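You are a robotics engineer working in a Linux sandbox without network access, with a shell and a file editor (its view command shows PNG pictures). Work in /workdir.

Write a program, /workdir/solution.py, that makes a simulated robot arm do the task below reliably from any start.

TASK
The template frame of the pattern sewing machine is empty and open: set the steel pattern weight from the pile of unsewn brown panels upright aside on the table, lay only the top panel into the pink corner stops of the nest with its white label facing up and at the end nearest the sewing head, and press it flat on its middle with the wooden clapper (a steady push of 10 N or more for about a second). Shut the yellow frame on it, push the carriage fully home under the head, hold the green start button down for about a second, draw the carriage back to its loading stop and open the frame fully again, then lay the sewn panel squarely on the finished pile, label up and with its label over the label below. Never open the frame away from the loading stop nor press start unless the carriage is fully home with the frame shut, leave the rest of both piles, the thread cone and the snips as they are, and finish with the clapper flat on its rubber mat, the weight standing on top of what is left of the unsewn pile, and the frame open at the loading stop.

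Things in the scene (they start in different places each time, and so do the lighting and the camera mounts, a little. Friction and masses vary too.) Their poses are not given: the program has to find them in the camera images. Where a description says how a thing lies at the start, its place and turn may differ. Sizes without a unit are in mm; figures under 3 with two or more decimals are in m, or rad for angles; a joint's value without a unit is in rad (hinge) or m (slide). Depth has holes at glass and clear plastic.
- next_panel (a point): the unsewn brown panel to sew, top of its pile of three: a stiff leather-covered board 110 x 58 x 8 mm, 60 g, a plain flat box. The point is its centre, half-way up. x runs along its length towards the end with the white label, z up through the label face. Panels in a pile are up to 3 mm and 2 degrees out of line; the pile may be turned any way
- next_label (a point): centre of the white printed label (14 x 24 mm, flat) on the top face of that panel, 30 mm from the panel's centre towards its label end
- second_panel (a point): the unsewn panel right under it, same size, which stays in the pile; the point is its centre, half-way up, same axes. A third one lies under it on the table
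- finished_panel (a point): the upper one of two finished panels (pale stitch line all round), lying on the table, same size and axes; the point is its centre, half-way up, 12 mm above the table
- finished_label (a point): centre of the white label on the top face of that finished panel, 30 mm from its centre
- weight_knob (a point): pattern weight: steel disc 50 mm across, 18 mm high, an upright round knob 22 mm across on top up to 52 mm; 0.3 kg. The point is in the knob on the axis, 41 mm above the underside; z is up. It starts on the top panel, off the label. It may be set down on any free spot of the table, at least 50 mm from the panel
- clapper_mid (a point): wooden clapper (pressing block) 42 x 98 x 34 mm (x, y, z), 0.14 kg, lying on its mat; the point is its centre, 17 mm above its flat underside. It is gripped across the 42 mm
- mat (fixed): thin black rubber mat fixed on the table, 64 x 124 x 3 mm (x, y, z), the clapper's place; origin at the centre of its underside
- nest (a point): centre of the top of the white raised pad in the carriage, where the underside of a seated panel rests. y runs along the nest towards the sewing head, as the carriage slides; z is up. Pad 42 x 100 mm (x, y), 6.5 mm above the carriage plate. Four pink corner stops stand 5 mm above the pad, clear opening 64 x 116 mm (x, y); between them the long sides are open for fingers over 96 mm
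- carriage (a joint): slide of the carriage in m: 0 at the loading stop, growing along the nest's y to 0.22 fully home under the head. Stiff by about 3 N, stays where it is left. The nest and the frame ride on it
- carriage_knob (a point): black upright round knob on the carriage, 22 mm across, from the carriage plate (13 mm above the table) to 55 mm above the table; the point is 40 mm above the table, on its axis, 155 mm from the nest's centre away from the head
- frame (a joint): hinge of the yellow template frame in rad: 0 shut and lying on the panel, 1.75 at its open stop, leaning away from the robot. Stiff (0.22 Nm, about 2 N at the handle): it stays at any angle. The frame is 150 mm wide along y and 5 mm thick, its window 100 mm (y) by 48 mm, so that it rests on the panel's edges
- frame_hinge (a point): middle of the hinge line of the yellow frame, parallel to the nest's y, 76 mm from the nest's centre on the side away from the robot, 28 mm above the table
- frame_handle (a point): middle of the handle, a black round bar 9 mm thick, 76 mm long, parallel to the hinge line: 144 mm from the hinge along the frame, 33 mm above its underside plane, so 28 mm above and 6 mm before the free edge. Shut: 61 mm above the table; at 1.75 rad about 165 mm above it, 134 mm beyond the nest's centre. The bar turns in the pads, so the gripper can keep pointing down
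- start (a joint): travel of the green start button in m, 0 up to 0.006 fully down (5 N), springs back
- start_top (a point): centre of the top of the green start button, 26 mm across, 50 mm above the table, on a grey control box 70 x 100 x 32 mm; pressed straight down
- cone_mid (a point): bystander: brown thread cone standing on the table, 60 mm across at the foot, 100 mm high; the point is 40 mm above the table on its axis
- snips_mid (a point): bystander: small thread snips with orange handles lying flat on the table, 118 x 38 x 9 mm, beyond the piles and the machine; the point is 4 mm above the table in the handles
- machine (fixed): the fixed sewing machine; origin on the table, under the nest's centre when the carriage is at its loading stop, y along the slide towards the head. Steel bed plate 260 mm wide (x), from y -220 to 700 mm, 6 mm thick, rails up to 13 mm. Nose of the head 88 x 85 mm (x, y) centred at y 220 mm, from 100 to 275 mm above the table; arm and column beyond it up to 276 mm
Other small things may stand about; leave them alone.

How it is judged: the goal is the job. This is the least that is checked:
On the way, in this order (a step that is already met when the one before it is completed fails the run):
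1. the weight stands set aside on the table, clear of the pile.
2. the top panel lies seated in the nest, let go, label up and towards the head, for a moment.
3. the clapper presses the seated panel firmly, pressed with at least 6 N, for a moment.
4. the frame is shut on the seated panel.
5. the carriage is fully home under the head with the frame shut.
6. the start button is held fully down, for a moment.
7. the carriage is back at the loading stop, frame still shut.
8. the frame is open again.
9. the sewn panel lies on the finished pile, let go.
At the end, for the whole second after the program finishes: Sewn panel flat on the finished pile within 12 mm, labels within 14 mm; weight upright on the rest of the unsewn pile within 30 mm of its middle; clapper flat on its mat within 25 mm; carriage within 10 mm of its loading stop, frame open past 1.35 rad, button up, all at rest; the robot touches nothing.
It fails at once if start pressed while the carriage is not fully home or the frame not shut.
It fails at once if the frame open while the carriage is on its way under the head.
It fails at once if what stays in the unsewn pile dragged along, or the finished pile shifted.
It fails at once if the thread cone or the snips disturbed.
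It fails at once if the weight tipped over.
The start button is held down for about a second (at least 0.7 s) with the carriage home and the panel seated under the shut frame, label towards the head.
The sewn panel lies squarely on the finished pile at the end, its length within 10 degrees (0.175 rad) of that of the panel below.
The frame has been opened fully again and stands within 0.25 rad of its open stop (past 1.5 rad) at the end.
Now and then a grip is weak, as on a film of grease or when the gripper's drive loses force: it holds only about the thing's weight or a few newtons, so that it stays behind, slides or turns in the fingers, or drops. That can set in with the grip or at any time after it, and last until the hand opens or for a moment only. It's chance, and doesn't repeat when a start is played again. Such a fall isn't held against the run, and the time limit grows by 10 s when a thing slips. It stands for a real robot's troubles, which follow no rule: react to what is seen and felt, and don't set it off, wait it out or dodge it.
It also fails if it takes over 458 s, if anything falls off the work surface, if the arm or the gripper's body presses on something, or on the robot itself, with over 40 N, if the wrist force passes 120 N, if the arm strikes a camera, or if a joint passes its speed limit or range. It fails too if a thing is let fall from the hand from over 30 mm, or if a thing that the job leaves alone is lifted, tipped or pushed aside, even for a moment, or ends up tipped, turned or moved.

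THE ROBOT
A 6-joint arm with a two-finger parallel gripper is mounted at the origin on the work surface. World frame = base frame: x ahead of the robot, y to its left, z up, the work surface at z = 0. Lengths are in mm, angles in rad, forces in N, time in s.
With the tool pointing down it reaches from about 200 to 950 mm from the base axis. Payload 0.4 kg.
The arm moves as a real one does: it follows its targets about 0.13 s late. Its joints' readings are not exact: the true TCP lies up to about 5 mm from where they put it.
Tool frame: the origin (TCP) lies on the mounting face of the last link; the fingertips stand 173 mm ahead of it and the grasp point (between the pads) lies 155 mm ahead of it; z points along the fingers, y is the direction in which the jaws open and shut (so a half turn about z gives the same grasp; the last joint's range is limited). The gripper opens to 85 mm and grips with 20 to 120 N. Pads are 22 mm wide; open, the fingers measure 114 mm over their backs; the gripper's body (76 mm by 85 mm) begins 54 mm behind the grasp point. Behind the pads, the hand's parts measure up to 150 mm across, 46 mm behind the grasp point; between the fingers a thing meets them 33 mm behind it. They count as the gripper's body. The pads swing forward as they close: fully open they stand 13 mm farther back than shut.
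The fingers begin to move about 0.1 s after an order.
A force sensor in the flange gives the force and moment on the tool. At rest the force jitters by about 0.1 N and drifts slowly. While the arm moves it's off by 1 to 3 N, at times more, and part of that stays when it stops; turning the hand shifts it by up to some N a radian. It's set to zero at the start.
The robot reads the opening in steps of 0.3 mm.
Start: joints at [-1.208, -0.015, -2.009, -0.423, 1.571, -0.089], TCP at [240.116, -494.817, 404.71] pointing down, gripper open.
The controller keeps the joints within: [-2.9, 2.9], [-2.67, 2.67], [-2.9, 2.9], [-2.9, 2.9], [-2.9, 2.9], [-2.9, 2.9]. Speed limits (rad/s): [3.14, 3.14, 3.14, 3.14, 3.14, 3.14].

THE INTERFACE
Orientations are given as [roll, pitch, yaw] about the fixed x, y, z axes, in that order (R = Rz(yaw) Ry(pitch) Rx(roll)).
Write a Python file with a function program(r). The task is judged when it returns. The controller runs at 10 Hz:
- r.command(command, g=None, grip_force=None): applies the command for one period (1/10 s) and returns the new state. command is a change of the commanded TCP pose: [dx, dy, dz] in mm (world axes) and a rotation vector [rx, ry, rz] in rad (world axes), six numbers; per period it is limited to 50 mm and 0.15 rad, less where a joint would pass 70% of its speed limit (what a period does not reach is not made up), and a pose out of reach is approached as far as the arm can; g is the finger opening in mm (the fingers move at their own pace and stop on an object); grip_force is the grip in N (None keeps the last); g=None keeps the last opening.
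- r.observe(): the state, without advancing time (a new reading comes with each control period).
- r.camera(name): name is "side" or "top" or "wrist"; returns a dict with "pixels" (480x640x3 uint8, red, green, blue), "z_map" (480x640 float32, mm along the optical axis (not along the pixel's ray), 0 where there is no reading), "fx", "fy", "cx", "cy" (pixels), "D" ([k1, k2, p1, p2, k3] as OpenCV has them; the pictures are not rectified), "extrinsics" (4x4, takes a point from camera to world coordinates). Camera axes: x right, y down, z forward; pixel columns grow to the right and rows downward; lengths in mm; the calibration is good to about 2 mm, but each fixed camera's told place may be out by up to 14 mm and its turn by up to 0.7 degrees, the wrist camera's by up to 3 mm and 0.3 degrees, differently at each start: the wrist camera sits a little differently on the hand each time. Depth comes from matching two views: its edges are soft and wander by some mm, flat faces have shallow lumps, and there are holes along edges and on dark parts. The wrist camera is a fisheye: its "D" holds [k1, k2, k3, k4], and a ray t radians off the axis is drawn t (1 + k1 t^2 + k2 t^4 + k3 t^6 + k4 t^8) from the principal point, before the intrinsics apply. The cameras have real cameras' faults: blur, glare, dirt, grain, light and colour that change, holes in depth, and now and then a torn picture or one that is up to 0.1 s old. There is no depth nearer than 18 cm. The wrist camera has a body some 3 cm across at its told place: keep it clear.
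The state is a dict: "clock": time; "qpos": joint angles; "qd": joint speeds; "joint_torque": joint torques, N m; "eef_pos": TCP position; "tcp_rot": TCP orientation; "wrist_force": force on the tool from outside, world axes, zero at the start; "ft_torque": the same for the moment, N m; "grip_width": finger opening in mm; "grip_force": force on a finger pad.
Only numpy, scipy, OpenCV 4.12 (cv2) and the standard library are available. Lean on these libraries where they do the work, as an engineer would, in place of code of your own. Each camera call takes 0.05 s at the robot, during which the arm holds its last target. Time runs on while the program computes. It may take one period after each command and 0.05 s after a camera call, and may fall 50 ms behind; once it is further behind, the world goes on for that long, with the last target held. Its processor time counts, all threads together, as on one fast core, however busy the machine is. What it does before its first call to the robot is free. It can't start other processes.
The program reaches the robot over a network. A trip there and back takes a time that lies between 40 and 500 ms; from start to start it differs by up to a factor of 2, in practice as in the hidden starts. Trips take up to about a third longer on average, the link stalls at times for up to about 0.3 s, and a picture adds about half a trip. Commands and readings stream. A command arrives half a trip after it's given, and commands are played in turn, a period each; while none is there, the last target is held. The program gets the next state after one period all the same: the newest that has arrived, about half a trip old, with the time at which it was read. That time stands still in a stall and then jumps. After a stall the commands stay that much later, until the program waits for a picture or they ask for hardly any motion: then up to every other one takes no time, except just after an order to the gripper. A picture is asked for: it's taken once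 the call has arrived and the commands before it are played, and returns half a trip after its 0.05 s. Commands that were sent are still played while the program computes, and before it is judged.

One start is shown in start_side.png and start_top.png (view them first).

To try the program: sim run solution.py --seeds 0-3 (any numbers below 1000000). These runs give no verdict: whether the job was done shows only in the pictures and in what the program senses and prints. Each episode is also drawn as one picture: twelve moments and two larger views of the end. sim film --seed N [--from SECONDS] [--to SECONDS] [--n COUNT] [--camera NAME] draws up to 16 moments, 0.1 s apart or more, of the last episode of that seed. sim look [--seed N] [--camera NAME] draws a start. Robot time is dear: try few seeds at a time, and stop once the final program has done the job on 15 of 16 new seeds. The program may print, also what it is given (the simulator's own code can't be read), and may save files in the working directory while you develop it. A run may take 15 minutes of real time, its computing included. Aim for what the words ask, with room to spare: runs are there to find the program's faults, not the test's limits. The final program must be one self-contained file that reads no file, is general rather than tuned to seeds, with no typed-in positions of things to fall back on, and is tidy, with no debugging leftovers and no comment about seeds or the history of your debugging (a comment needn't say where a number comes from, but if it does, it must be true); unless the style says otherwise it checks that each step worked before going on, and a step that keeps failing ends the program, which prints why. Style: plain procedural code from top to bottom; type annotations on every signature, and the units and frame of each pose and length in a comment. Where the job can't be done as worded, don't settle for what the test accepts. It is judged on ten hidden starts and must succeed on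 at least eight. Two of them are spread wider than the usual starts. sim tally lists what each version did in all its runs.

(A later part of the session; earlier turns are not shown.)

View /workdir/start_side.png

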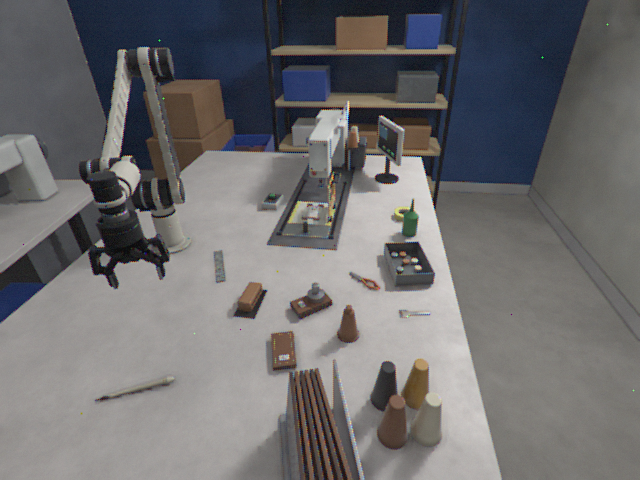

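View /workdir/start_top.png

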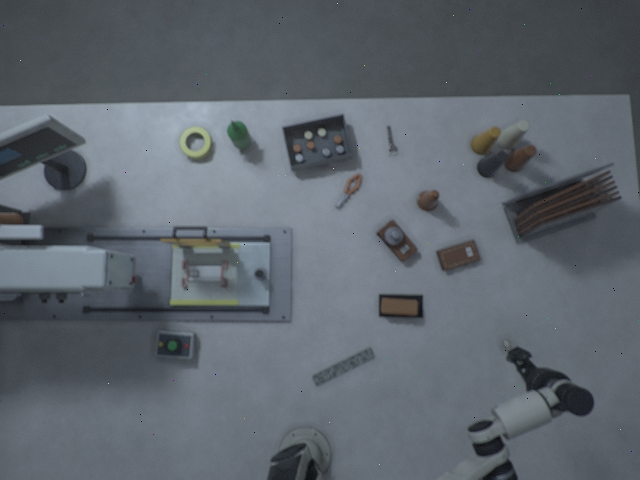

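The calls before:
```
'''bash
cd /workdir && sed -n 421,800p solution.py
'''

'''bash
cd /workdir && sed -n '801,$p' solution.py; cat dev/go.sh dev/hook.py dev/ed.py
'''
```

```text
    Placements are rotation matrices and origins (mm, world); `blur` is in pixels.
    """
    camera = picture["extrinsics"]
    pixels = picture["pixels"].astype(np.float32)
    pixels = cv2.GaussianBlur(pixels, (0, 0), blur) / np.median(pixels[60:260:4, 180:460:4])
    local = places @ (turns.transpose(0, 2, 1) @ camera[:3, :3]) + ((origins - camera[:3, 3]) @ camera[:3, :3])[:, None]
    rays = (local[..., :2] / np.maximum(local[..., 2:], 1.0)).astype(np.float32)
    drawn = cv2.fisheye.distortPoints(rays.reshape(-1, 1, 2), intrinsics(picture), np.asarray(picture["D"]))
    return np.vstack([cv2.remap(pixels, part, None, cv2.INTER_LINEAR, borderMode=cv2.BORDER_REPLICATE)
                      for part in np.array_split(drawn.reshape(rays.shape), len(rays) // 30000 + 1)])


def best_placement(picture: Picture, model: Array, turns: Array, origins: Array, gap: float) -> tuple[int, float]:
    """Index of the placement that fits best, and the share of its edges that show.

    The picture is read `gap` mm to either side of each edge.
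    """
    sides = np.vstack([model[:, :3] - gap * model[:, 3:6], model[:, :3] + gap * model[:, 3:6]])
    inside, outside = np.split(colours_at(picture, sides, turns, origins, 0.45 * gap), 2, axis=1)
    contrast = np.einsum("pnc,nc->pn", inside - outside, model[:, 6:].astype(np.float32))
    best = int(np.arcsinh(contrast / 0.06).sum(axis=1).argmax())
    return best, float(np.mean(contrast[best] > 0.03))


def fit(picture: Picture, model: Array, guess: Array, reach: float, turn: float) -> tuple[Array, float]:
    """Pose (world) of a level thing within `reach` mm and `turn` rad of a guess, and the share that shows."""
    pose = guess
    stages = [(4.0, 4.5, 3)] * (reach > 30) + [(2.0, 2.5, 2), (0.6, 1.5, 1), (0.2, 1.2, 1)]
    for pace, gap, thinning in stages:
        angle = pace / np.hypot(model[:, 0], model[:, 1]).max()
        shifts = pace * np.arange(-int(reach / pace), int(reach / pace) + 1)
        yaws = angle * np.arange(-int(turn / angle), int(turn / angle) + 1)
        poses = pose + np.stack(np.meshgrid(shifts, shifts, [0.0], yaws), axis=-1).reshape(-1, 4)
        turns = Rotation.from_euler("z", poses[:, 3]).as_matrix()
        best, shown = best_placement(picture, model[::thinning], turns, poses[:, :3], gap)
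        pose, reach, turn = poses[best], min(reach, 1.3 * pace), min(turn, 1.3 * angle)
    return pose, shown


@dataclass(frozen=True)
class Thing:
    """Something that is carried.  Its origin is the middle of its top; lengths in mm."""
    name: str
    model: Array
    width: float        # between the pads
    height: float
    radius: float       # of what it sweeps when it turns
    depth: float        # of the fingertips under its top when it is held
    opening: float      # of the fingers on the way to it
    grip: float         # N
    symmetry: float     # rad by which it may be turned and lie the same


# A panel's x runs towards its label, the clapper's along its length.
LABEL = rectangle((30, 0, 0), (14, 24), WHITE, 1.0)
PANEL = Thing("panel", np.vstack([rectangle((0, 0, 0), (110, 58), BROWN), LABEL]),
              58, 8, 63, 5.6, 70, 40, 2 * np.pi)
CLAPPER = Thing("clapper", rectangle((0, 0, 0), (98, 42), WOOD), 42, 34, 54, 23, 57, 40, np.pi)
WEIGHT = Thing("weight", np.vstack([circle((0, 0, -34), 25, WHITE, 80), circle((0, 0, 0), 11, WHITE)]),
               22, 52, 28, 25, 42, 30, np.pi / 6)
BUTTON = circle((0, 0, 0), 13, GREEN)

# The machine; mm.  The nest's frame has its origin on the table under the nest's centre
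# and rides on the carriage; the bed's frame is the same with the carriage at its stop.
PAD_TOP = 19.5
STROKE = 220.0
KNOB = np.array([0.0, -155.0, 55.0])    # its top, nest's frame
HINGE = np.array([76.0, 0.0, 28.0])     # nest's frame
GATE = np.array([-95.0, -175.0, 0.0])   # nest's frame: here the hand may turn, clear of frame and head
FULLY_OPEN = 1.75                       # rad
BUTTON_TOP = 50.0
BUTTON_TRAVEL = 6.0
KNOB_WIDTH = 22.0
BAR_WIDTH = 9.0
BAR_OPENING = 24.0                      # of the fingers round the handle
PLATE = np.vstack([circle(KNOB, 11, DARK), rectangle((-80, 0, 13), (14, 190), YELLOW, 5)])
CARRIAGE = np.vstack(
    [rectangle((0, 30, PAD_TOP), (18, 28), DARK, 1.5), rectangle((0, 30, PAD_TOP), (14, 24), WHITE, 1.5),
     PLATE]
    + [part for side in (-1, 1) for part in (
        rectangle((0, 47 * side, PAD_TOP), (42, 6), PINK, 2),
        edge((21 * side, -44, PAD_TOP), (21 * side, 44, PAD_TOP), (side, 0, 0), WHITE),
        edge((104.5 * side, -135, 13), (104.5 * side, 40, 13), (side, 0, 0), DARK, 5))])
BED_END = np.vstack([edge((-125, -222, 6), (125, -222, 6), (0, -1, 0), DARK, 6)]
                    + [rectangle((98 * side, -152, 15), (20, 16), DARK, 1.5) for side in (-1, 1)])
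# The yellow frame as it lies shut, from the middle of its hinge line.
BAR = np.array([-144.0, 0.0, 33.0])
FRAME = np.vstack(
    [rectangle((-74.5, 0, 2.5), (127, 150), YELLOW, 4), rectangle((-76, 0, 2.5), (48, 100), np.negative(YELLOW), 4)]
    + [edge(BAR + 4.5 * out - (0, 34, 0), BAR + 4.5 * out + (0, 34, 0), out, DARK, 2.5)
       for out in np.array([(1, 0, 0), (-1, 0, 0), (0, 0, 1), (0, 0, -1)])])


def slid(pose: Array, length: float) -> Array:
    """A pose of the machine moved by a length (mm) towards the head."""
    return np.append(to_world(pose, (0, length, 0)), pose[3])


def fit_weight(picture: Picture, guess: Array, reach: float) -> tuple[Array, float]:
    """Pose (world) of the weight within `reach` mm of a guess, and how clearly it stands out (0 to 1).

    Steel may be lighter or darker than what it stands on, so its rims are told from
    shadows by being sharp across and even along.
    """
    rim, across = WEIGHT.model[:, :3], 1.5 * WEIGHT.model[:, 3:6]
    along = np.cross(across, DOWN)
    places = np.vstack([rim - across, rim, rim + across, rim - along, rim + along])
    shifts = np.arange(-reach, reach + 0.1, 1.0)
    origins = guess[:3] + np.stack(np.meshgrid(shifts, shifts, [0.0]), axis=-1).reshape(-1, 3)
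    turns = np.broadcast_to(np.eye(3), (len(origins), 3, 3))
    inner, middle, outer, left, right = np.split(colours_at(picture, places, turns, origins, 0.3), 5, axis=1)
    sharpness = (abs(inner - middle) + abs(middle - outer) - abs(left - right)).mean(axis=2)
    score = np.tanh(sharpness / 0.1).mean(axis=1)
    elsewhere = np.linalg.norm(origins - origins[score.argmax()], axis=1) > 5
    centre = np.average(origins[~elsewhere], axis=0, weights=np.maximum(score[~elsewhere] - 0.85 * score.max(), 0))
    return np.append(centre, guess[3]), float(min((score.max() - score[elsewhere].max()) / 0.12, 1.0))


def fit_slide(picture: Picture, model: Array, pose: Array, low: float, high: float) -> tuple[float, float]:
    """How far (mm, from low to high) along a pose's y a model lies, and the share that shows."""
    slides = np.arange(low, high, 0.5)
    turns = np.tile(Rotation.from_euler("z", pose[3]).as_matrix(), (len(slides), 1, 1))
    best, shown = best_placement(picture, model, turns, to_world(pose, np.outer(slides, (0, 1, 0))), 1.8)
    return float(slides[best]), shown


def fit_frame(picture: Picture, nest: Array, low: float, high: float) -> tuple[float, float]:
    """The frame's angle (rad, from low to high), and the share of it that shows."""
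    angles = np.arange(low - 0.03, high + 0.03, 0.004)
    turns = Rotation.from_euler("ZY", np.c_[np.full_like(angles, nest[3]), angles]).as_matrix()
    best, shown = best_placement(picture, FRAME, turns, np.tile(to_world(nest, HINGE), (len(angles), 1)), 2.0)
    return float(np.clip(angles[best], 0.0, FULLY_OPEN)), shown


def fit_held_panel(picture: Picture, pinch: Array) -> tuple[float, float, float]:
    """Shift along its x (mm) and pitch (rad) of the held panel, and the share that shows.

    `pinch` is the pose (world) that the panel has if it has not moved in the fingers.
    """
    place = np.zeros(2)
    for shifts, pitches, gap in ((np.arange(-24, 25, 1.0), np.arange(-0.7, 0.71, 0.025), 2.0),
                                 (np.arange(-2, 2.1, 0.25), np.arange(-0.03, 0.031, 0.01), 1.0)):
        places = place + np.stack(np.meshgrid(shifts, pitches), axis=-1).reshape(-1, 2)
        turns = Rotation.from_euler("ZY", np.c_[np.full(len(places), pinch[3]), places[:, 1]]).as_matrix()
        best, shown = best_placement(picture, PANEL.model, turns, pinch[:3] + places[:, :1] * turns[:, :, 0], gap)
        place = places[best]
    return float(place[0]), float(place[1]), shown


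# ---------------------------------------------------------- getting about

@dataclass
class Cell:
    """What is known about the workplace."""
    survey: Survey
    nest: Array             # pose of the nest's frame, world; its z is the table's height there
    slide: float = 0.0      # of the carriage from its loading stop, mm
    frame: float = 0.0      # of the frame from shut, rad
    piles: list[Array] = field(default_factory=list)    # poses (world) of the top panels that must stay


def in_machine(cell: Cell, place: Array) -> bool:
    """Whether a place (mm, world) is so near the frame or the head that the hand must not turn there."""
    x, y, _ = to_local(cell.nest, place[:3])
    return bool(x > -100 and y > -140)


def travel(arm: Arm, cell: Cell, target: Array, yaw: float, level: float = CRUISE) -> None:
    """Take the TCP to a target (mm, world) at height `level`, by the gate where the machine needs it."""
    if np.linalg.norm(target[:2] - arm.pos[:2]) < 3 and abs(yaw - arm.yaw) < 0.05:
        level = arm.pos[2]
    leaving, entering = in_machine(cell, arm.pos), in_machine(cell, target)
    level = max(level, target[2], arm.pos[2] * entering)
    if arm.pos[2] < level:
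        move_to_height(arm, level)
    gate = np.append(to_world(cell.nest, GATE)[:2], level)
    if level < OVER_FRAME - 10 and (leaving != entering or (leaving and abs(yaw - arm.yaw) > 0.3)):
        if leaving:
            move(arm, np.append(gate[:2], arm.pos[2]))
        if entering:
            move(arm, gate, yaw)
    move(arm, np.append(target[:2], level), yaw)
    move(arm, target)


def nearest_yaw(arm: Arm, place: Array, yaw: float, period: float) -> float:
    """The allowed heading yaw + k * period over a place (mm, world) that needs the least turn."""
    options = wrist_yaws(place, yaw, period)
    return options[np.argmin(np.abs(np.subtract(options, arm.yaw)))]


def cramp(cell: Cell, thing: Thing, pose: Array, yaw: float) -> float:
    """By how many mm the camera or the knuckles lack room when the hand holds a thing at a pose (world)."""
    if in_machine(cell, pose):
        return 0.0
    fingertips = np.array([*pose[:2], pose[2] - thing.depth, yaw])
    parts = to_world(fingertips, [(CAMERA[0], -CAMERA[1], 120), (0, 52, 55), (0, -52, 55)])
    return max(0.0, *(tallest(cell.survey, part, part, 26) + 20 - part[2] for part in parts))


def go_to_view(arm: Arm, cell: Cell, place: Array) -> None:
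    """Take the camera straight above a place (mm, world); in the machine, the hand."""
    if in_machine(cell, place):
        x, y, _ = to_local(cell.nest, place[:3])
        target, yaw = to_world(cell.nest, (min(x, 0), y, 0)), nearest_yaw(arm, place, cell.nest[3] + np.pi / 2, np.pi)
    else:
        yaw = float(np.arctan2(place[1], place[0]))
        target = to_world(np.array([*place[:3], yaw]), (-CAMERA[0], CAMERA[1], 0))
    travel(arm, cell, np.append(target[:2], CRUISE), yaw)


def fit_thing(picture: Picture, thing: Thing, guess: Array, reach: float, turn: float) -> tuple[Array, float]:
    """Pose (world) of a thing near a guess and how well it shows; a panel's label may be at either end."""
    if thing is WEIGHT:
        return fit_weight(picture, guess, reach)
    ends = (0.0, np.pi) if thing is PANEL else (0.0,)
    poses, shares = zip(*(fit(picture, thing.model, guess + (0, 0, 0, end), reach, turn) for end in ends))
    return poses[np.argmax(shares)], max(shares)


def locate(arm: Arm, cell: Cell, thing: Thing, guess: Array, reach: float = 14.0, turn: float = 0.15) -> Array:
    """Pose (world) of a thing within `reach` mm and `turn` rad of a guess."""
    for _ in range(TRIES):
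        go_to_view(arm, cell, guess)
        for attempt, picture in enumerate(snaps(arm)):
            pose, shown = fit_thing(picture, thing, guess, min(reach + 15 * attempt, 80), min(turn * (1 + attempt), 1.6))
            if shown > 0.78 - 0.04 * attempt:
                break
        else:
            break
        if np.linalg.norm(pose[:2] - guess[:2]) < 15:
            return pose
        guess, reach, turn = pose, 14.0, 0.15
    raise StepFailed(f"the {thing.name} cannot be found")


def touch(arm: Arm, cell: Cell, place: Array, yaw: float, doubt: float) -> float:
    """Height (mm, world) of a surface within `doubt` mm of a place, felt with the shut fingers."""
    step(arm, opening=0.0)
    travel(arm, cell, np.append(place[:2], place[2] + TIP + doubt + 1), yaw)
    set_fingers(arm, 0.0)
    brisk = max(2 * doubt - 14, 0.0)
    contact = feel(arm, DOWN, 2 * brisk, 2 * doubt + 3 - brisk, 2.5)
    if contact is None:
        raise StepFailed("the fingers met nothing where a surface was seen")
    move(arm, arm.pos - 12 * DOWN)
    return float(contact[2] - TIP)


# -------------------------------------------------------------- setting up

def survey_cell(arm: Arm) -> tuple[Cell, dict[str, Array]]:
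    """Park the arm and find everything roughly; returns the poses (world) of the loose things and the button."""
    move(arm, PARK)
    pause(arm, 6)
    for _ in range(TRIES):
        survey = make_survey(arm.r.camera("top"))
        places = find_blocks(survey)
        if len(places) == 4:
            cell = Cell(survey, find_machine(survey))
            places["button"] = find_button(survey)
            step(arm)
            arm.pos = arm.state["eef_pos"].copy()
            return cell, places
    raise StepFailed(f"the top camera shows only {sorted(places)}")


def calibrate(arm: Arm, cell: Cell, pile: Array) -> Array:
    """Correct the wrist camera's mount on the finished pile's label; returns the pile's pose (world).

    The label's height is felt on the table beside it, and it is seen from straight
    above and then with the hand over it at headings a third of a turn apart.
    """
    spot = free_spot(cell.survey, cell.nest, pile, 35)
    radial = float(np.arctan2(pile[1], pile[0]))
    table = touch(arm, cell, spot, radial, 6)
    step(arm, opening=85.0)
    pile = locate(arm, cell, PANEL, pile + (0, 0, table, 0), 26)
    label = to_world(pile, (30, 0, 0))
    views = []
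    for turn in (None, 0.0, -2.1, 2.1):
        if turn is not None:
            move(arm, np.append(label[:2], CRUISE - 15), radial + turn)
        for picture in snaps(arm):
            pose, shown = fit(picture, LABEL, pile, 10, 0)
            if shown > 0.85:
                views.append((picture, project(picture, to_world(pose, [(30, 0, 0)]))[0]))
                break
        else:
            raise StepFailed("the finished pile's label cannot be seen")

    def misfit(values: Array) -> Array:
        """Pixel errors and priors for a mount (6 values) and the label's place (x, y in mm, world)."""
        place = np.array([[*values[6:], label[2]]])
        errors = [project(remounted(picture, values[:6]), place)[0] - pixel for picture, pixel in views]
        return np.concatenate([np.ravel(errors) / 0.2, values[:3] / 2.0, values[3:6] / 0.003])

    solution = optimize.least_squares(misfit, np.r_[np.zeros(6), label[:2]], loss="soft_l1", x_scale="jac").x
    arm.mount = solution[:6]
    pile[:2] += solution[6:] - label[:2]
    return pile


def go_over_frame(arm: Arm, cell: Cell, x: float) -> None:
    """Take the hand above the carriage at x (mm, nest's frame), clear of the frame at any angle."""
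    step(arm, opening=BAR_OPENING)
    travel(arm, cell, to_world(cell.nest, (x, -10, OVER_FRAME)), cell.nest[3] - np.pi / 2)


def view_frame(arm: Arm, cell: Cell, x: float, low: float, high: float) -> float:
    """Measure the carriage's drift and the frame's angle (rad, low to high) from x (mm, nest's frame).

    Returns the share of the frame that shows.
    """
    go_over_frame(arm, cell, x)
    picture = snap(arm)
    drift, shown = fit_slide(picture, PLATE, cell.nest, -12, 12)
    if shown > 0.5:
        cell.nest, cell.slide = slid(cell.nest, drift), cell.slide + drift
    cell.frame, shown = fit_frame(picture, cell.nest, low, high)
    return shown


def read_frame(arm: Arm, cell: Cell, likely_open: bool) -> None:
    """Measure the frame's angle.

    Seen from above it is exact when open but may be edge on; seen from the
    robot's side it is exact when shut and plain, but rough, when open.
    """
    if likely_open and view_frame(arm, cell, 25, 0, FULLY_OPEN) > 0.55 and cell.frame > 1:
        return
    for side in (-190, -150, -220):
        if view_frame(arm, cell, side, 0, FULLY_OPEN) < 0.5:
            if view_frame(arm, cell, 25, 0, FULLY_OPEN) > 0.5:
                return
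        elif cell.frame < 1 or view_frame(arm, cell, 25, cell.frame - 0.03, min(cell.frame + 0.12, FULLY_OPEN)) > 0.1:
            return
    raise StepFailed("the frame cannot be seen")


def read_carriage(arm: Arm, cell: Cell, reach: float) -> None:
    """Measure the nest's pose, known within `reach` mm, and the slide, from where the hand is."""
    for attempt, picture in enumerate(snaps(arm)):
        nest, shown = fit(picture, CARRIAGE, cell.nest, reach, reach / 250)
        stop, stop_shown = fit_slide(picture, BED_END, nest, -70, 8)
        if shown > 0.4 - 0.07 * attempt and stop_shown > 0.5:
            cell.nest, cell.slide = nest, -stop
            return
    raise StepFailed("the carriage cannot be seen")


def measure_machine(arm: Arm, cell: Cell) -> None:
    """Measure the empty machine, and make room for the hand if the frame leans over the nest."""
    go_over_frame(arm, cell, 25)
    read_carriage(arm, cell, 24)
    read_frame(arm, cell, True)
    if cell.frame < 1.56:
        swing_frame(arm, cell, FULLY_OPEN)
    yaw = cell.nest[3] - np.pi / 2
    cell.nest[2] = touch(arm, cell, to_world(cell.nest, (0, 0, PAD_TOP)), yaw, 5) - PAD_TOP
    step(arm, opening=PANEL.opening)
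    move_to_height(arm, 250)
    read_carriage(arm, cell, 6)


# ---------------------------------------------------------------- carrying

def holding(arm: Arm, width: float) -> bool:
    """Whether the fingers stand on something of a width (mm)."""
    return abs(arm.state["grip_width"] - width) < 4.5


def hand_height(thing: Thing, top: float) -> float:
    """TCP height (mm, world) that holds a thing with its top at height `top`."""
    return top - thing.depth + reach_of_tips(thing.width)


def grasp_yaws(arm: Arm, cell: Cell, thing: Thing, pose: Array, goal: Array) -> tuple[float, float]:
    """Headings (rad) of the hand for taking a thing at a pose and for putting it at a goal."""
    options = [(first, last) for first in wrist_yaws(pose, pose[3], min(thing.symmetry, np.pi))
```

```text
               for last in wrist_yaws(goal, goal[3] + first - pose[3], thing.symmetry)]
    at_pose = {first: cramp(cell, thing, pose, first) for first in {first for first, _ in options}}
    at_goal = {last: cramp(cell, thing, goal, last) for last in {last for _, last in options}}
    return options[np.argmin([abs(first - arm.yaw) + abs(last - first) + at_pose[first] + at_goal[last]
                              for first, last in options])]


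def lift(arm: Arm, thing: Thing) -> bool:
    """Lift the gripped thing until the fingers would have left it behind; True if it came along."""
    move(arm, arm.pos - (thing.depth + 8) * DOWN, speed=40)
    settle(arm)
    return holding(arm, thing.width)


def grip(arm: Arm, target: Array, depth: float, opening: float, width: float, force: float) -> bool:
    """Lower the fingers from just above a thing to a target (TCP, mm, world) and shut them; True if they hold it.

    The fingertips end `depth` mm under its top, and are `opening` mm apart on the way.
    """
    set_fingers(arm, opening)
    if feel(arm, DOWN, min(depth, 8) + arm.pos[2] - target[2] - depth, 0, 6) is not None:
        return False
    move(arm, target, speed=40)
    pause(arm, 1)
    set_fingers(arm, 0.0, force)
    pause(arm, 1)
    return holding(arm, width)


def take(arm: Arm, cell: Cell, thing: Thing, pose: Array, yaw: float) -> bool:
    """Grip a thing at a pose (world) and lift it a little; True if it is then in the hand."""
    step(arm, opening=thing.opening, force=thing.grip)
    hold = np.append(pose[:2], hand_height(thing, pose[2]))
    fingers = to_world(np.append(pose[:3], yaw), [(0, side * (thing.opening / 2 + 7), 0) for side in (-1, 1)])
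    beside = max(tallest(cell.survey, finger, finger, 12) for finger in fingers) - pose[2]
    travel(arm, cell, hold - (thing.depth + 3 + np.clip(beside, 0, 50)) * DOWN, yaw)
    return grip(arm, hold, thing.depth, thing.opening, thing.width, thing.grip) and lift(arm, thing)


def carry(arm: Arm, cell: Cell, thing: Thing, goal: Array, yaw: float) -> Array | None:
    """Carry the held thing to above a goal (world), no higher than the way needs.

    Returns None, or the place (mm, world) where the fingers lost it.
    """
    leaving, entering = in_machine(cell, arm.pos), in_machine(cell, goal)
    gate = to_world(cell.nest, GATE)
    ends = (gate if leaving else arm.pos, gate if entering else goal)
    highest = 0.0 if leaving and entering else 1.1 * tallest(cell.survey, *ends, thing.radius + 15)
    # The underside stays clear even if the thing slides down to the fingertips.
    underside = max(max(highest, goal[2] - thing.height) + thing.depth + 6, (KNOB[2] + 8) * (leaving or entering))
    level = max(hand_height(thing, underside + thing.height), arm.pos[2])
    held = arm.state["grip_width"]
    arm.trail.clear()
    travel(arm, cell, np.append(goal[:2], level), yaw, level)
    settle(arm)
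    if holding(arm, thing.width):
        return None
    return next((place for place, width in arm.trail if abs(width - held) > 1), arm.trail[0][0])


def lower(arm: Arm, thing: Thing, top: float, hanging: float = 0.0) -> float | None:
    """Lower the held thing until it stands with its top at about `top` (mm, world).

    It may have slid down or out of the fingers, or hang askew by `hanging` mm, so the
    way is felt.  Returns by how many mm it stood higher than expected, or None.
    """
    height = hand_height(thing, top)
    start = min(top + TIP + 6 + hanging, arm.pos[2])
    move_to_height(arm, start, 80)
    contact = feel(arm, DOWN, start - height - 2, 7, 5.5 if thing is WEIGHT else 4.0)
    return None if contact is None else float(contact[2] - height)


def let_go(arm: Arm, thing: Thing) -> None:
    """Open the fingers and raise them clear."""
    set_fingers(arm, thing.opening)
    move_to_height(arm, CRUISE)


def lay_panel(arm: Arm, goal: Array) -> None:
    """Lay the held panel at a goal (world) just below, allowing for how it sits in the fingers."""
    pinch = np.array([*arm.pos[:2], arm.pos[2] - hand_height(PANEL, 0.0), goal[3]])
    shift, pitch, shown = fit_held_panel(snap(arm), pinch)
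    if shown < 0.5:
        shift, pitch = 0.0, 0.0
    # A small shift is as likely the picture's error as the grip's, so only half of it is made good.
    move(arm, arm.pos - (shift - np.clip(shift / 2, -1, 1)) * heading(goal[3]))
    hanging = (55 + abs(shift)) * abs(np.sin(pitch))
    lower(arm, PANEL, goal[2], hanging)
    if hanging > 4:
        feel(arm, DOWN, max(arm.pos[2] - hand_height(PANEL, goal[2]) - 2, 0), 3, 14)


def find_again(arm: Arm, cell: Cell, thing: Thing, guess: Array) -> Array:
    """Pose (world) of a thing that was lost near a guess, its height felt with the fingers."""
    pose = locate(arm, cell, thing, guess, 48, 0.8)
    under = tallest(cell.survey, pose, pose, thing.radius / 2)
    yaw = nearest_yaw(arm, pose, arm.yaw, 2 * np.pi) if in_machine(cell, pose) else float(np.arctan2(pose[1], pose[0]))
    pose[2] = touch(arm, cell, np.append(pose[:2], min(under, 60) / 2 + thing.height), yaw, min(under, 60) / 2 + 10)
    if thing is PANEL and any(lies_at(PANEL, pose, pile, 9, 0.15) and pose[2] < pile[2] + 4 for pile in cell.piles):
        raise StepFailed("the lost panel cannot be told from the piles")
    step(arm, opening=thing.opening)
    return locate(arm, cell, thing, pose)


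def fetch(arm: Arm, cell: Cell, thing: Thing, pose: Array, goal: Array) -> None:
    """Take a thing from a pose and hold it above a goal (world), taking it again if it slips."""
    for _ in range(TRIES):
        take_yaw, put_yaw = grasp_yaws(arm, cell, thing, pose, goal)
        if not take(arm, cell, thing, pose, take_yaw):
            print(f"the {thing.name} stayed behind")
            let_go(arm, thing)
            before, pose = pose, locate(arm, cell, thing, pose)
            if not lies_at(thing, pose, before, 5, np.pi):
                pose = find_again(arm, cell, thing, pose)
            continue
        lost = carry(arm, cell, thing, goal, put_yaw)
        if lost is None:
            return
        print(f"the {thing.name} was dropped")
        let_go(arm, thing)
        pose = find_again(arm, cell, thing, np.array([*lost[:2], thing.height + 5, pose[3] + lost[3] - take_yaw]))
    raise StepFailed(f"the {thing.name} keeps slipping")


def put_down(arm: Arm, cell: Cell, thing: Thing, goal: Array, slack: float, skew: float) -> Array:
    """Put the thing held above a goal down within `slack` mm and `skew` rad of it; returns its pose (world)."""
    for _ in range(TRIES):
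        if thing is PANEL:
            lay_panel(arm, goal)
        else:
            lower(arm, thing, goal[2])
        let_go(arm, thing)
        pose, shown = fit_thing(snap(arm), thing, goal, 14, 0.15)
        if shown < 0.75 or not lies_at(thing, pose, goal, slack, skew):
            pose = locate(arm, cell, thing, goal, 30, 0.4)
        if lies_at(thing, pose, goal, slack, skew):
            return pose
        print(f"the {thing.name} lies badly")
        fetch(arm, cell, thing, find_again(arm, cell, thing, pose), goal)
    raise StepFailed(f"the {thing.name} cannot be put in its place")


def lies_at(thing: Thing, pose: Array, goal: Array, slack: float, skew: float) -> bool:
    """Whether a pose is within `slack` mm, along and across, and `skew` rad of a goal."""
    return bool(np.abs(to_local(goal, pose[:3])[:2]).max() < slack
                and abs(wrap(pose[3] - goal[3], thing.symmetry)) < skew)


def push_steadily(arm: Arm, unloaded: float) -> bool:
    """Push down with the held clapper for a second; False if it gives in the fingers.

    `unloaded` is the vertical wrist force (N) with the clapper hanging free.
    """
    floor = arm.state["eef_pos"][2] - 4
    move(arm, arm.pos + DOWN * PRESS / STIFFNESS)
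    pause(arm, 5)
    since = arm.state["clock"]
    for _ in range(80):
        push = arm.state["wrist_force"][2] - unloaded
        if push < 0.75 * PRESS:
            since = arm.state["clock"]
        if arm.state["clock"] > since + 1.0:
            return True
        if arm.state["eef_pos"][2] < floor:
            break
        step(arm, DOWN * np.clip(0.15 * (PRESS - push) / STIFFNESS, -0.15, 0.15))
    return False


def press_panel(arm: Arm, cell: Cell, clapper: Array, seat: Array) -> None:
    """Press the middle of the panel at `seat` with the clapper from pose `clapper` (world), and keep hold of it."""
    goal = seat + (0, 0, CLAPPER.height, 0)
    for _ in range(TRIES):
        fetch(arm, cell, CLAPPER, clapper, goal)
        unloaded = mean_force(arm)[2]
        high = lower(arm, CLAPPER, goal[2])
        if high is not None and abs(high) < 5 and push_steadily(arm, unloaded) and lift(arm, CLAPPER):
            return
        print("the clapper slipped")
        let_go(arm, CLAPPER)
        clapper = find_again(arm, cell, CLAPPER, goal)
    raise StepFailed("the panel cannot be pressed")


# ------------------------------------------------------------- the machine

def bar_hold(cell: Cell, angle: float) -> Array:
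    """TCP position (mm, world) that holds the handle with the frame at an angle (rad)."""
    return to_world(cell.nest, HINGE + Rotation.from_euler("y", angle).apply(BAR) + (0, 0, TIP - 14))


def swing_held_frame(arm: Arm, cell: Cell, target: float) -> bool:
    """Swing the gripped frame to a stop at angle `target` (rad); True if the stop was felt there."""
    start = cell.frame
    near = max(start, target - 0.04) if target > 0 else min(start, 0.2)
    rest = mean_force(arm, 2)
    give = 0.0
    for share in ease(abs(near - start) * 28):
        angle = start + share * (near - start)
        outward = bar_hold(cell, angle) - (0, 0, TIP - 14) - to_world(cell.nest, HINGE)
        outward /= np.linalg.norm(outward)
        load = arm.state["wrist_force"] - rest
        give = float(np.clip(give + 0.005 * load @ outward, -4, 4))
        step(arm, bar_hold(cell, angle) + give * outward - arm.pos)
        if np.linalg.norm(load) > 45 or not holding(arm, BAR_WIDTH):
            return False
    way = bar_hold(cell, target) - bar_hold(cell, near - 1e-3 * np.sign(target - 1))
    length = float(np.linalg.norm(way))
    contact = feel(arm, way / length, max(length - 3, 0), 9, 8)
    return bool(contact is not None and holding(arm, BAR_WIDTH)
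                and abs((contact - bar_hold(cell, target)) @ way) / length < 5)


def swing_frame(arm: Arm, cell: Cell, target: float) -> None:
    """Shut the frame (target 0) or, only at the loading stop, open it fully (rad) by its handle."""
    for _ in range(TRIES):
        if target > 0 and cell.slide > 4:
            slide_carriage(arm, cell, 0.0)
        cell.frame = cell.frame if cell.frame > 0.08 else 0.0
        hold = bar_hold(cell, cell.frame)
        step(arm, opening=BAR_OPENING, force=20.0)
        travel(arm, cell, hold - 22 * DOWN, cell.nest[3] - np.pi / 2, OVER_FRAME if cell.frame > 0.1 else CRUISE)
        felt = grip(arm, hold, 17, BAR_OPENING, BAR_WIDTH, 20.0) and swing_held_frame(arm, cell, target)
        set_fingers(arm, BAR_OPENING)
        move(arm, arm.pos - 30 * DOWN, speed=60)
        read_frame(arm, cell, felt == (target > 0))
        if abs(cell.frame - target) < (0.12 if felt else 0.05 * (target > 0)):
            cell.frame = cell.frame if target > 0 else 0.0
            return
        print(f"the frame stands at {cell.frame:.2f} rad")
    raise StepFailed("the frame cannot be " + ("opened" if target > 0 else "shut"))


def slide_carriage(arm: Arm, cell: Cell, target: float) -> None:
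    """Slide the carriage by its knob to the loading stop (target 0) or home (mm), and feel the stop."""
    if target > 0 and cell.frame > 0:
        raise StepFailed("the carriage must not go under the head with the frame open")
    way = heading(cell.nest[3] + np.pi / 2) * (1 if target > 0 else -1)
    for _ in range(TRIES):
        bed = slid(cell.nest, -cell.slide)
        hold = to_world(cell.nest, KNOB + (0, 0, TIP - 25))
        length = abs(target - cell.slide)
        step(arm, opening=42.0, force=25.0)
        move(arm, np.append(hold[:2], max(arm.pos[2], CRUISE)), cell.nest[3])
        move(arm, hold - 28 * DOWN)
        contact = None
        if grip(arm, hold, 25, 42.0, KNOB_WIDTH, 25.0):
            quick = max(length - 9, 0)
            move(arm, hold + quick * way, speed=70)
            contact = feel(arm, way, max(length - quick - 3, 0), 14, 8)
        felt = contact is not None and holding(arm, KNOB_WIDTH) and abs((contact - hold) @ way - length) < 7
        set_fingers(arm, 42.0)
        move_to_height(arm, CRUISE)
        if felt:
            cell.nest = slid(cell.nest, np.sign(target - 1) * ((contact - hold) @ way - 1))
            cell.slide = target
            return
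        cell.slide, shown = fit_slide(snap(arm), PLATE, bed, -8, STROKE + 8)
        if shown < 0.3:
            raise StepFailed("the carriage's knob cannot be seen")
        cell.nest = slid(bed, cell.slide)
        print(f"the carriage stands at {cell.slide:.0f} mm")
    raise StepFailed("the carriage does not reach its stop")


def hold_button(arm: Arm, button: Array) -> bool:
    """Press the button at a pose (world) with the shut fingers; True if it was at its stop for a second."""
    step(arm, opening=0.0)
    move(arm, np.append(button[:2], arm.pos[2]))
    move_to_height(arm, button[2] + TIP + 4)
    set_fingers(arm, 0.0)
    rest = mean_force(arm)[2]
    contact = feel(arm, DOWN, 6, 9, 9)
    held = contact is not None and abs(contact[2] - (button[2] + TIP - BUTTON_TRAVEL)) < 4
    if held:
        move_to_height(arm, contact[2] - 12 / STIFFNESS)
        # The link's delay makes up the rest of the second.
        since = arm.state["clock"]
        while arm.state["clock"] < since + 0.6:
            step(arm)
        held = arm.state["wrist_force"][2] - rest > 7
    move_to_height(arm, CRUISE)
    return bool(held)


def press_start(arm: Arm, cell: Cell, guess: Array) -> None:
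    """Hold the start button, near pose `guess` (world), fully down for a second."""
    if cell.frame > 0 or cell.slide != STROKE:
        raise StepFailed("start must not be pressed unless the carriage is home with the frame shut")
    guess = np.array([*guess[:2], cell.nest[2] + BUTTON_TOP, 0.0])
    clear_of_head = to_world(cell.nest, (to_local(cell.nest, guess[:3])[0], KNOB[1], CRUISE))
    move(arm, clear_of_head, cell.nest[3] - np.pi / 2)
    move(arm, np.append(guess[:2], CRUISE))
    for picture in snaps(arm):
        button, shown = fit(picture, BUTTON, guess, 28, 0)
        if shown > 0.7 and hold_button(arm, button):
            move(arm, clear_of_head)
            return
    raise StepFailed("the start button cannot be pressed")


# ----------------------------------------------------------------- the job

def seat_pose(cell: Cell) -> Array:
    """Pose (world) of a panel seated in the nest, label towards the head."""
    return np.append(to_world(cell.nest, (0, 0, PAD_TOP + PANEL.height)), cell.nest[3] + np.pi / 2)


def move_weight(arm: Arm, cell: Cell, weight: Array, goal: Array) -> Array:
    """Stand the weight, now at a pose (world), at a goal; returns its new pose."""
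    fetch(arm, cell, WEIGHT, weight, goal)
    weight = put_down(arm, cell, WEIGHT, goal, 12, np.pi)
    cell.survey.height[distance_map(cell.survey, weight) < WEIGHT.radius] = weight[2]
    return weight


def find_weight(arm: Arm, cell: Cell, guess: Array) -> Array:
    """Pose (world) of the weight, which is taken off the map as it is about to be moved."""
    weight = locate(arm, cell, WEIGHT, guess)
    under = distance_map(cell.survey, weight) < WEIGHT.radius + 8
    cell.survey.height[under] = np.minimum(cell.survey.height[under], weight[2] - WEIGHT.height)
    return weight


def return_clapper(arm: Arm, cell: Cell, mat: Array) -> None:
    """Put the held clapper back at its pose (world) on the mat."""
    options = wrist_yaws(mat, mat[3], np.pi)
    yaw = options[np.argmin([abs(option - arm.yaw) + cramp(cell, CLAPPER, mat, option) for option in options])]
    lost = carry(arm, cell, CLAPPER, mat, yaw)
    if lost is not None:
        print("the clapper was dropped")
        let_go(arm, CLAPPER)
        fetch(arm, cell, CLAPPER, find_again(arm, cell, CLAPPER, np.array([*lost[:2], CLAPPER.height + 5, lost[3]])), mat)
    put_down(arm, cell, CLAPPER, mat, 8, 0.2)


def load_nest(arm: Arm, cell: Cell, panel: Array, clapper: Array) -> None:
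    """Seat the panel from pose `panel` and press it with the clapper from near `clapper` (world)."""
    for _ in range(TRIES):
        fetch(arm, cell, PANEL, panel, seat_pose(cell))
        panel = put_down(arm, cell, PANEL, seat_pose(cell), 2.8, 0.05)
        print("panel seated")
        clapper = locate(arm, cell, CLAPPER, clapper)
        press_panel(arm, cell, clapper, panel)
        return_clapper(arm, cell, clapper)
        print("panel pressed")
        if view_frame(arm, cell, 25, cell.frame - 0.05, cell.frame + 0.05) < 0.3:
            read_frame(arm, cell, False)
        panel, shown = fit_thing(snap(arm), PANEL, seat_pose(cell), 14, 0.15)
        if shown < 0.7 or not lies_at(PANEL, panel, seat_pose(cell), 4.5, 0.08):
            step(arm, opening=PANEL.opening)
            panel = locate(arm, cell, PANEL, seat_pose(cell))
        if lies_at(PANEL, panel, seat_pose(cell), 4.5, 0.08):
            return
        print("the panel has left its seat")
        panel = find_again(arm, cell, PANEL, panel)
    raise StepFailed("the panel does not stay in the nest")


def sew_panel(arm: Arm) -> None:
    """The whole job, step by step; all poses are in the world."""
    cell, places = survey_cell(arm)
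    finished = calibrate(arm, cell, places["finished"])
    map_error = (finished - places["finished"])[:3]
    cell.survey.shift = map_error[:2]
    for pose in (cell.nest, *places.values()):
        pose[:3] += map_error

    weight = find_weight(arm, cell, places["weight"])
    spot = free_spot(cell.survey, cell.nest, weight, 80)
    weight = move_weight(arm, cell, weight, np.array([*spot[:2], map_error[2] + WEIGHT.height, 0.0]))
    print("weight set aside")

    measure_machine(arm, cell)
    unsewn = locate(arm, cell, PANEL, places["unsewn"])
    unsewn[2] = touch(arm, cell, unsewn, grasp_yaws(arm, cell, PANEL, unsewn, seat_pose(cell))[0], 4)
    rest_of_pile = unsewn - (0, 0, PANEL.height, 0)
    cell.piles = [finished, rest_of_pile]
    load_nest(arm, cell, unsewn, places["clapper"])

    swing_frame(arm, cell, 0.0)
    slide_carriage(arm, cell, STROKE)
    press_start(arm, cell, places["button"])
    slide_carriage(arm, cell, 0.0)
    swing_frame(arm, cell, FULLY_OPEN)
    if cell.slide > 5:
        slide_carriage(arm, cell, 0.0)
    print("panel sewn")

    on_finished = finished + (0, 0, PANEL.height, 0)
    step(arm, opening=PANEL.opening)
    fetch(arm, cell, PANEL, locate(arm, cell, PANEL, seat_pose(cell)), on_finished)
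    put_down(arm, cell, PANEL, on_finished, 6, 0.08)
    print("panel on the finished pile")

    move_weight(arm, cell, find_weight(arm, cell, weight), rest_of_pile + (0, 0, WEIGHT.height, 0))
    print("weight back on the pile: job done")


def program(r: Any) -> None:
    """Do the job, or say why it had to be given up."""
    state = r.observe()
    arm = Arm(r, state, np.array(state["eef_pos"], float), float(state["tcp_rot"][2]))
    try:
        sew_panel(arm)
    except StepFailed as reason:
        print(f"Given up: {reason}.")
    settle(arm)
#!/bin/bash
# usage: go.sh seeds [extra hook]
cd /workdir; cat solution.py dev/hook.py $2 > dev/run.py; sim run dev/run.py --seeds $1 > dev/last.log; cat dev/last.log
awk '/^seed [0-9]+: /{s=$2; sub(":","",s)} /KEY/{print s,$2}' dev/last.log | while read s k; do mv dev/data/r_$k.pkl dev/data/run$s.pkl; mv dev/data/r_$k.txt dev/data/run$s.txt; done


# ---- development recorder
import pickle as _pk, functools as _ft
_LOG=[];_PICS=[];_EV=[];_ARM=[None];_STACK=[]
def _fmt(x):
    if isinstance(x,np.ndarray): return np.array2string(x,precision=3 if x.size==6 else 2,suppress_small=True) if x.size<9 else '.'
    if isinstance(x,tuple): return '('+', '.join(map(_fmt,x))+')'
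    if isinstance(x,float): return '%.3f'%x
    if isinstance(x,Thing): return x.name
    if isinstance(x,(Arm,Cell,Survey,dict)): return '.'
    return str(x)
def _wrapf(n):
    f=globals()[n]
    def g(*a,**k):
        t0=_LOG[-1][0]['clock'] if _LOG else 0;i0=len(_LOG);_STACK.append(n)
        try: o=f(*a,**k)
        finally: _STACK.pop()
        ex=''
        if len(_LOG)>i0+2:
            F=np.array([l[0]['wrist_force'] for l in _LOG[i0:]]);ex=' dFz%.0f dF%.0f w%.1f'%(np.abs(F[:,2]).max(),np.linalg.norm(F-F[0],axis=1).max(),_LOG[-1][0]['grip_width'])
        if n=='calibrate': ex+=' mount'+_fmt(a[0].mount)
        _EV.append('%6.1f-%6.1f p%d %s%s(%s) -> %s%s'%(t0,_LOG[-1][0]['clock'] if _LOG else 0,len(_PICS)-1,'  '*len(_STACK),n,','.join(x for x in map(_fmt,a) if x!='.'),_fmt(o),ex))
        return o
    globals()[n]=g
for _n in 'fit fit_weight fit_slide fit_frame fit_held_panel feel touch locate calibrate take carry lower put_down press_panel swing_held_frame swing_frame slide_carriage press_start find_again measure_machine'.split(): _wrapf(_n)
class _R:
    def __init__(s,r): s.r=r
    def observe(s): return s.r.observe()
    def command(s,c,g=None,f=None):
        c,g,f=_fault(c,g,f)
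        st=s.r.command(c,g,f);_LOG.append((st,c,g,f,tuple(_STACK)));return st
    def camera(s,n):
        p=s.r.camera(n);_PICS.append({k:v for k,v in p.items() if k!='z_map' or n=='top'});return p
def _fault(c,g,f): return c,g,f
_program=program
def program(r):
    try: _program(_R(r))
    finally:
        end=r.camera('top');key=int(abs(end['extrinsics'][0,3])*1000)%100000;_PICS.append(end)
        _pk.dump((_LOG,_PICS,_EV),open('/workdir/dev/data/r_%d.pkl'%key,'wb'));open('/workdir/dev/data/r_%d.txt'%key,'w').write('\n'.join(_EV)+'\n');print('KEY',key)
s=open('/workdir/solution.py').read()
def rep(a,b):
    global s
    assert s.count(a)==1,(s.count(a),a)
    s=s.replace(a,b)
def body(start,end,new):
    global s
    a=s.index(start);b=s.index(end,a);s=s[:a]+new+s[b:]
def save(): open('/workdir/solution.py','w').write(s)
```

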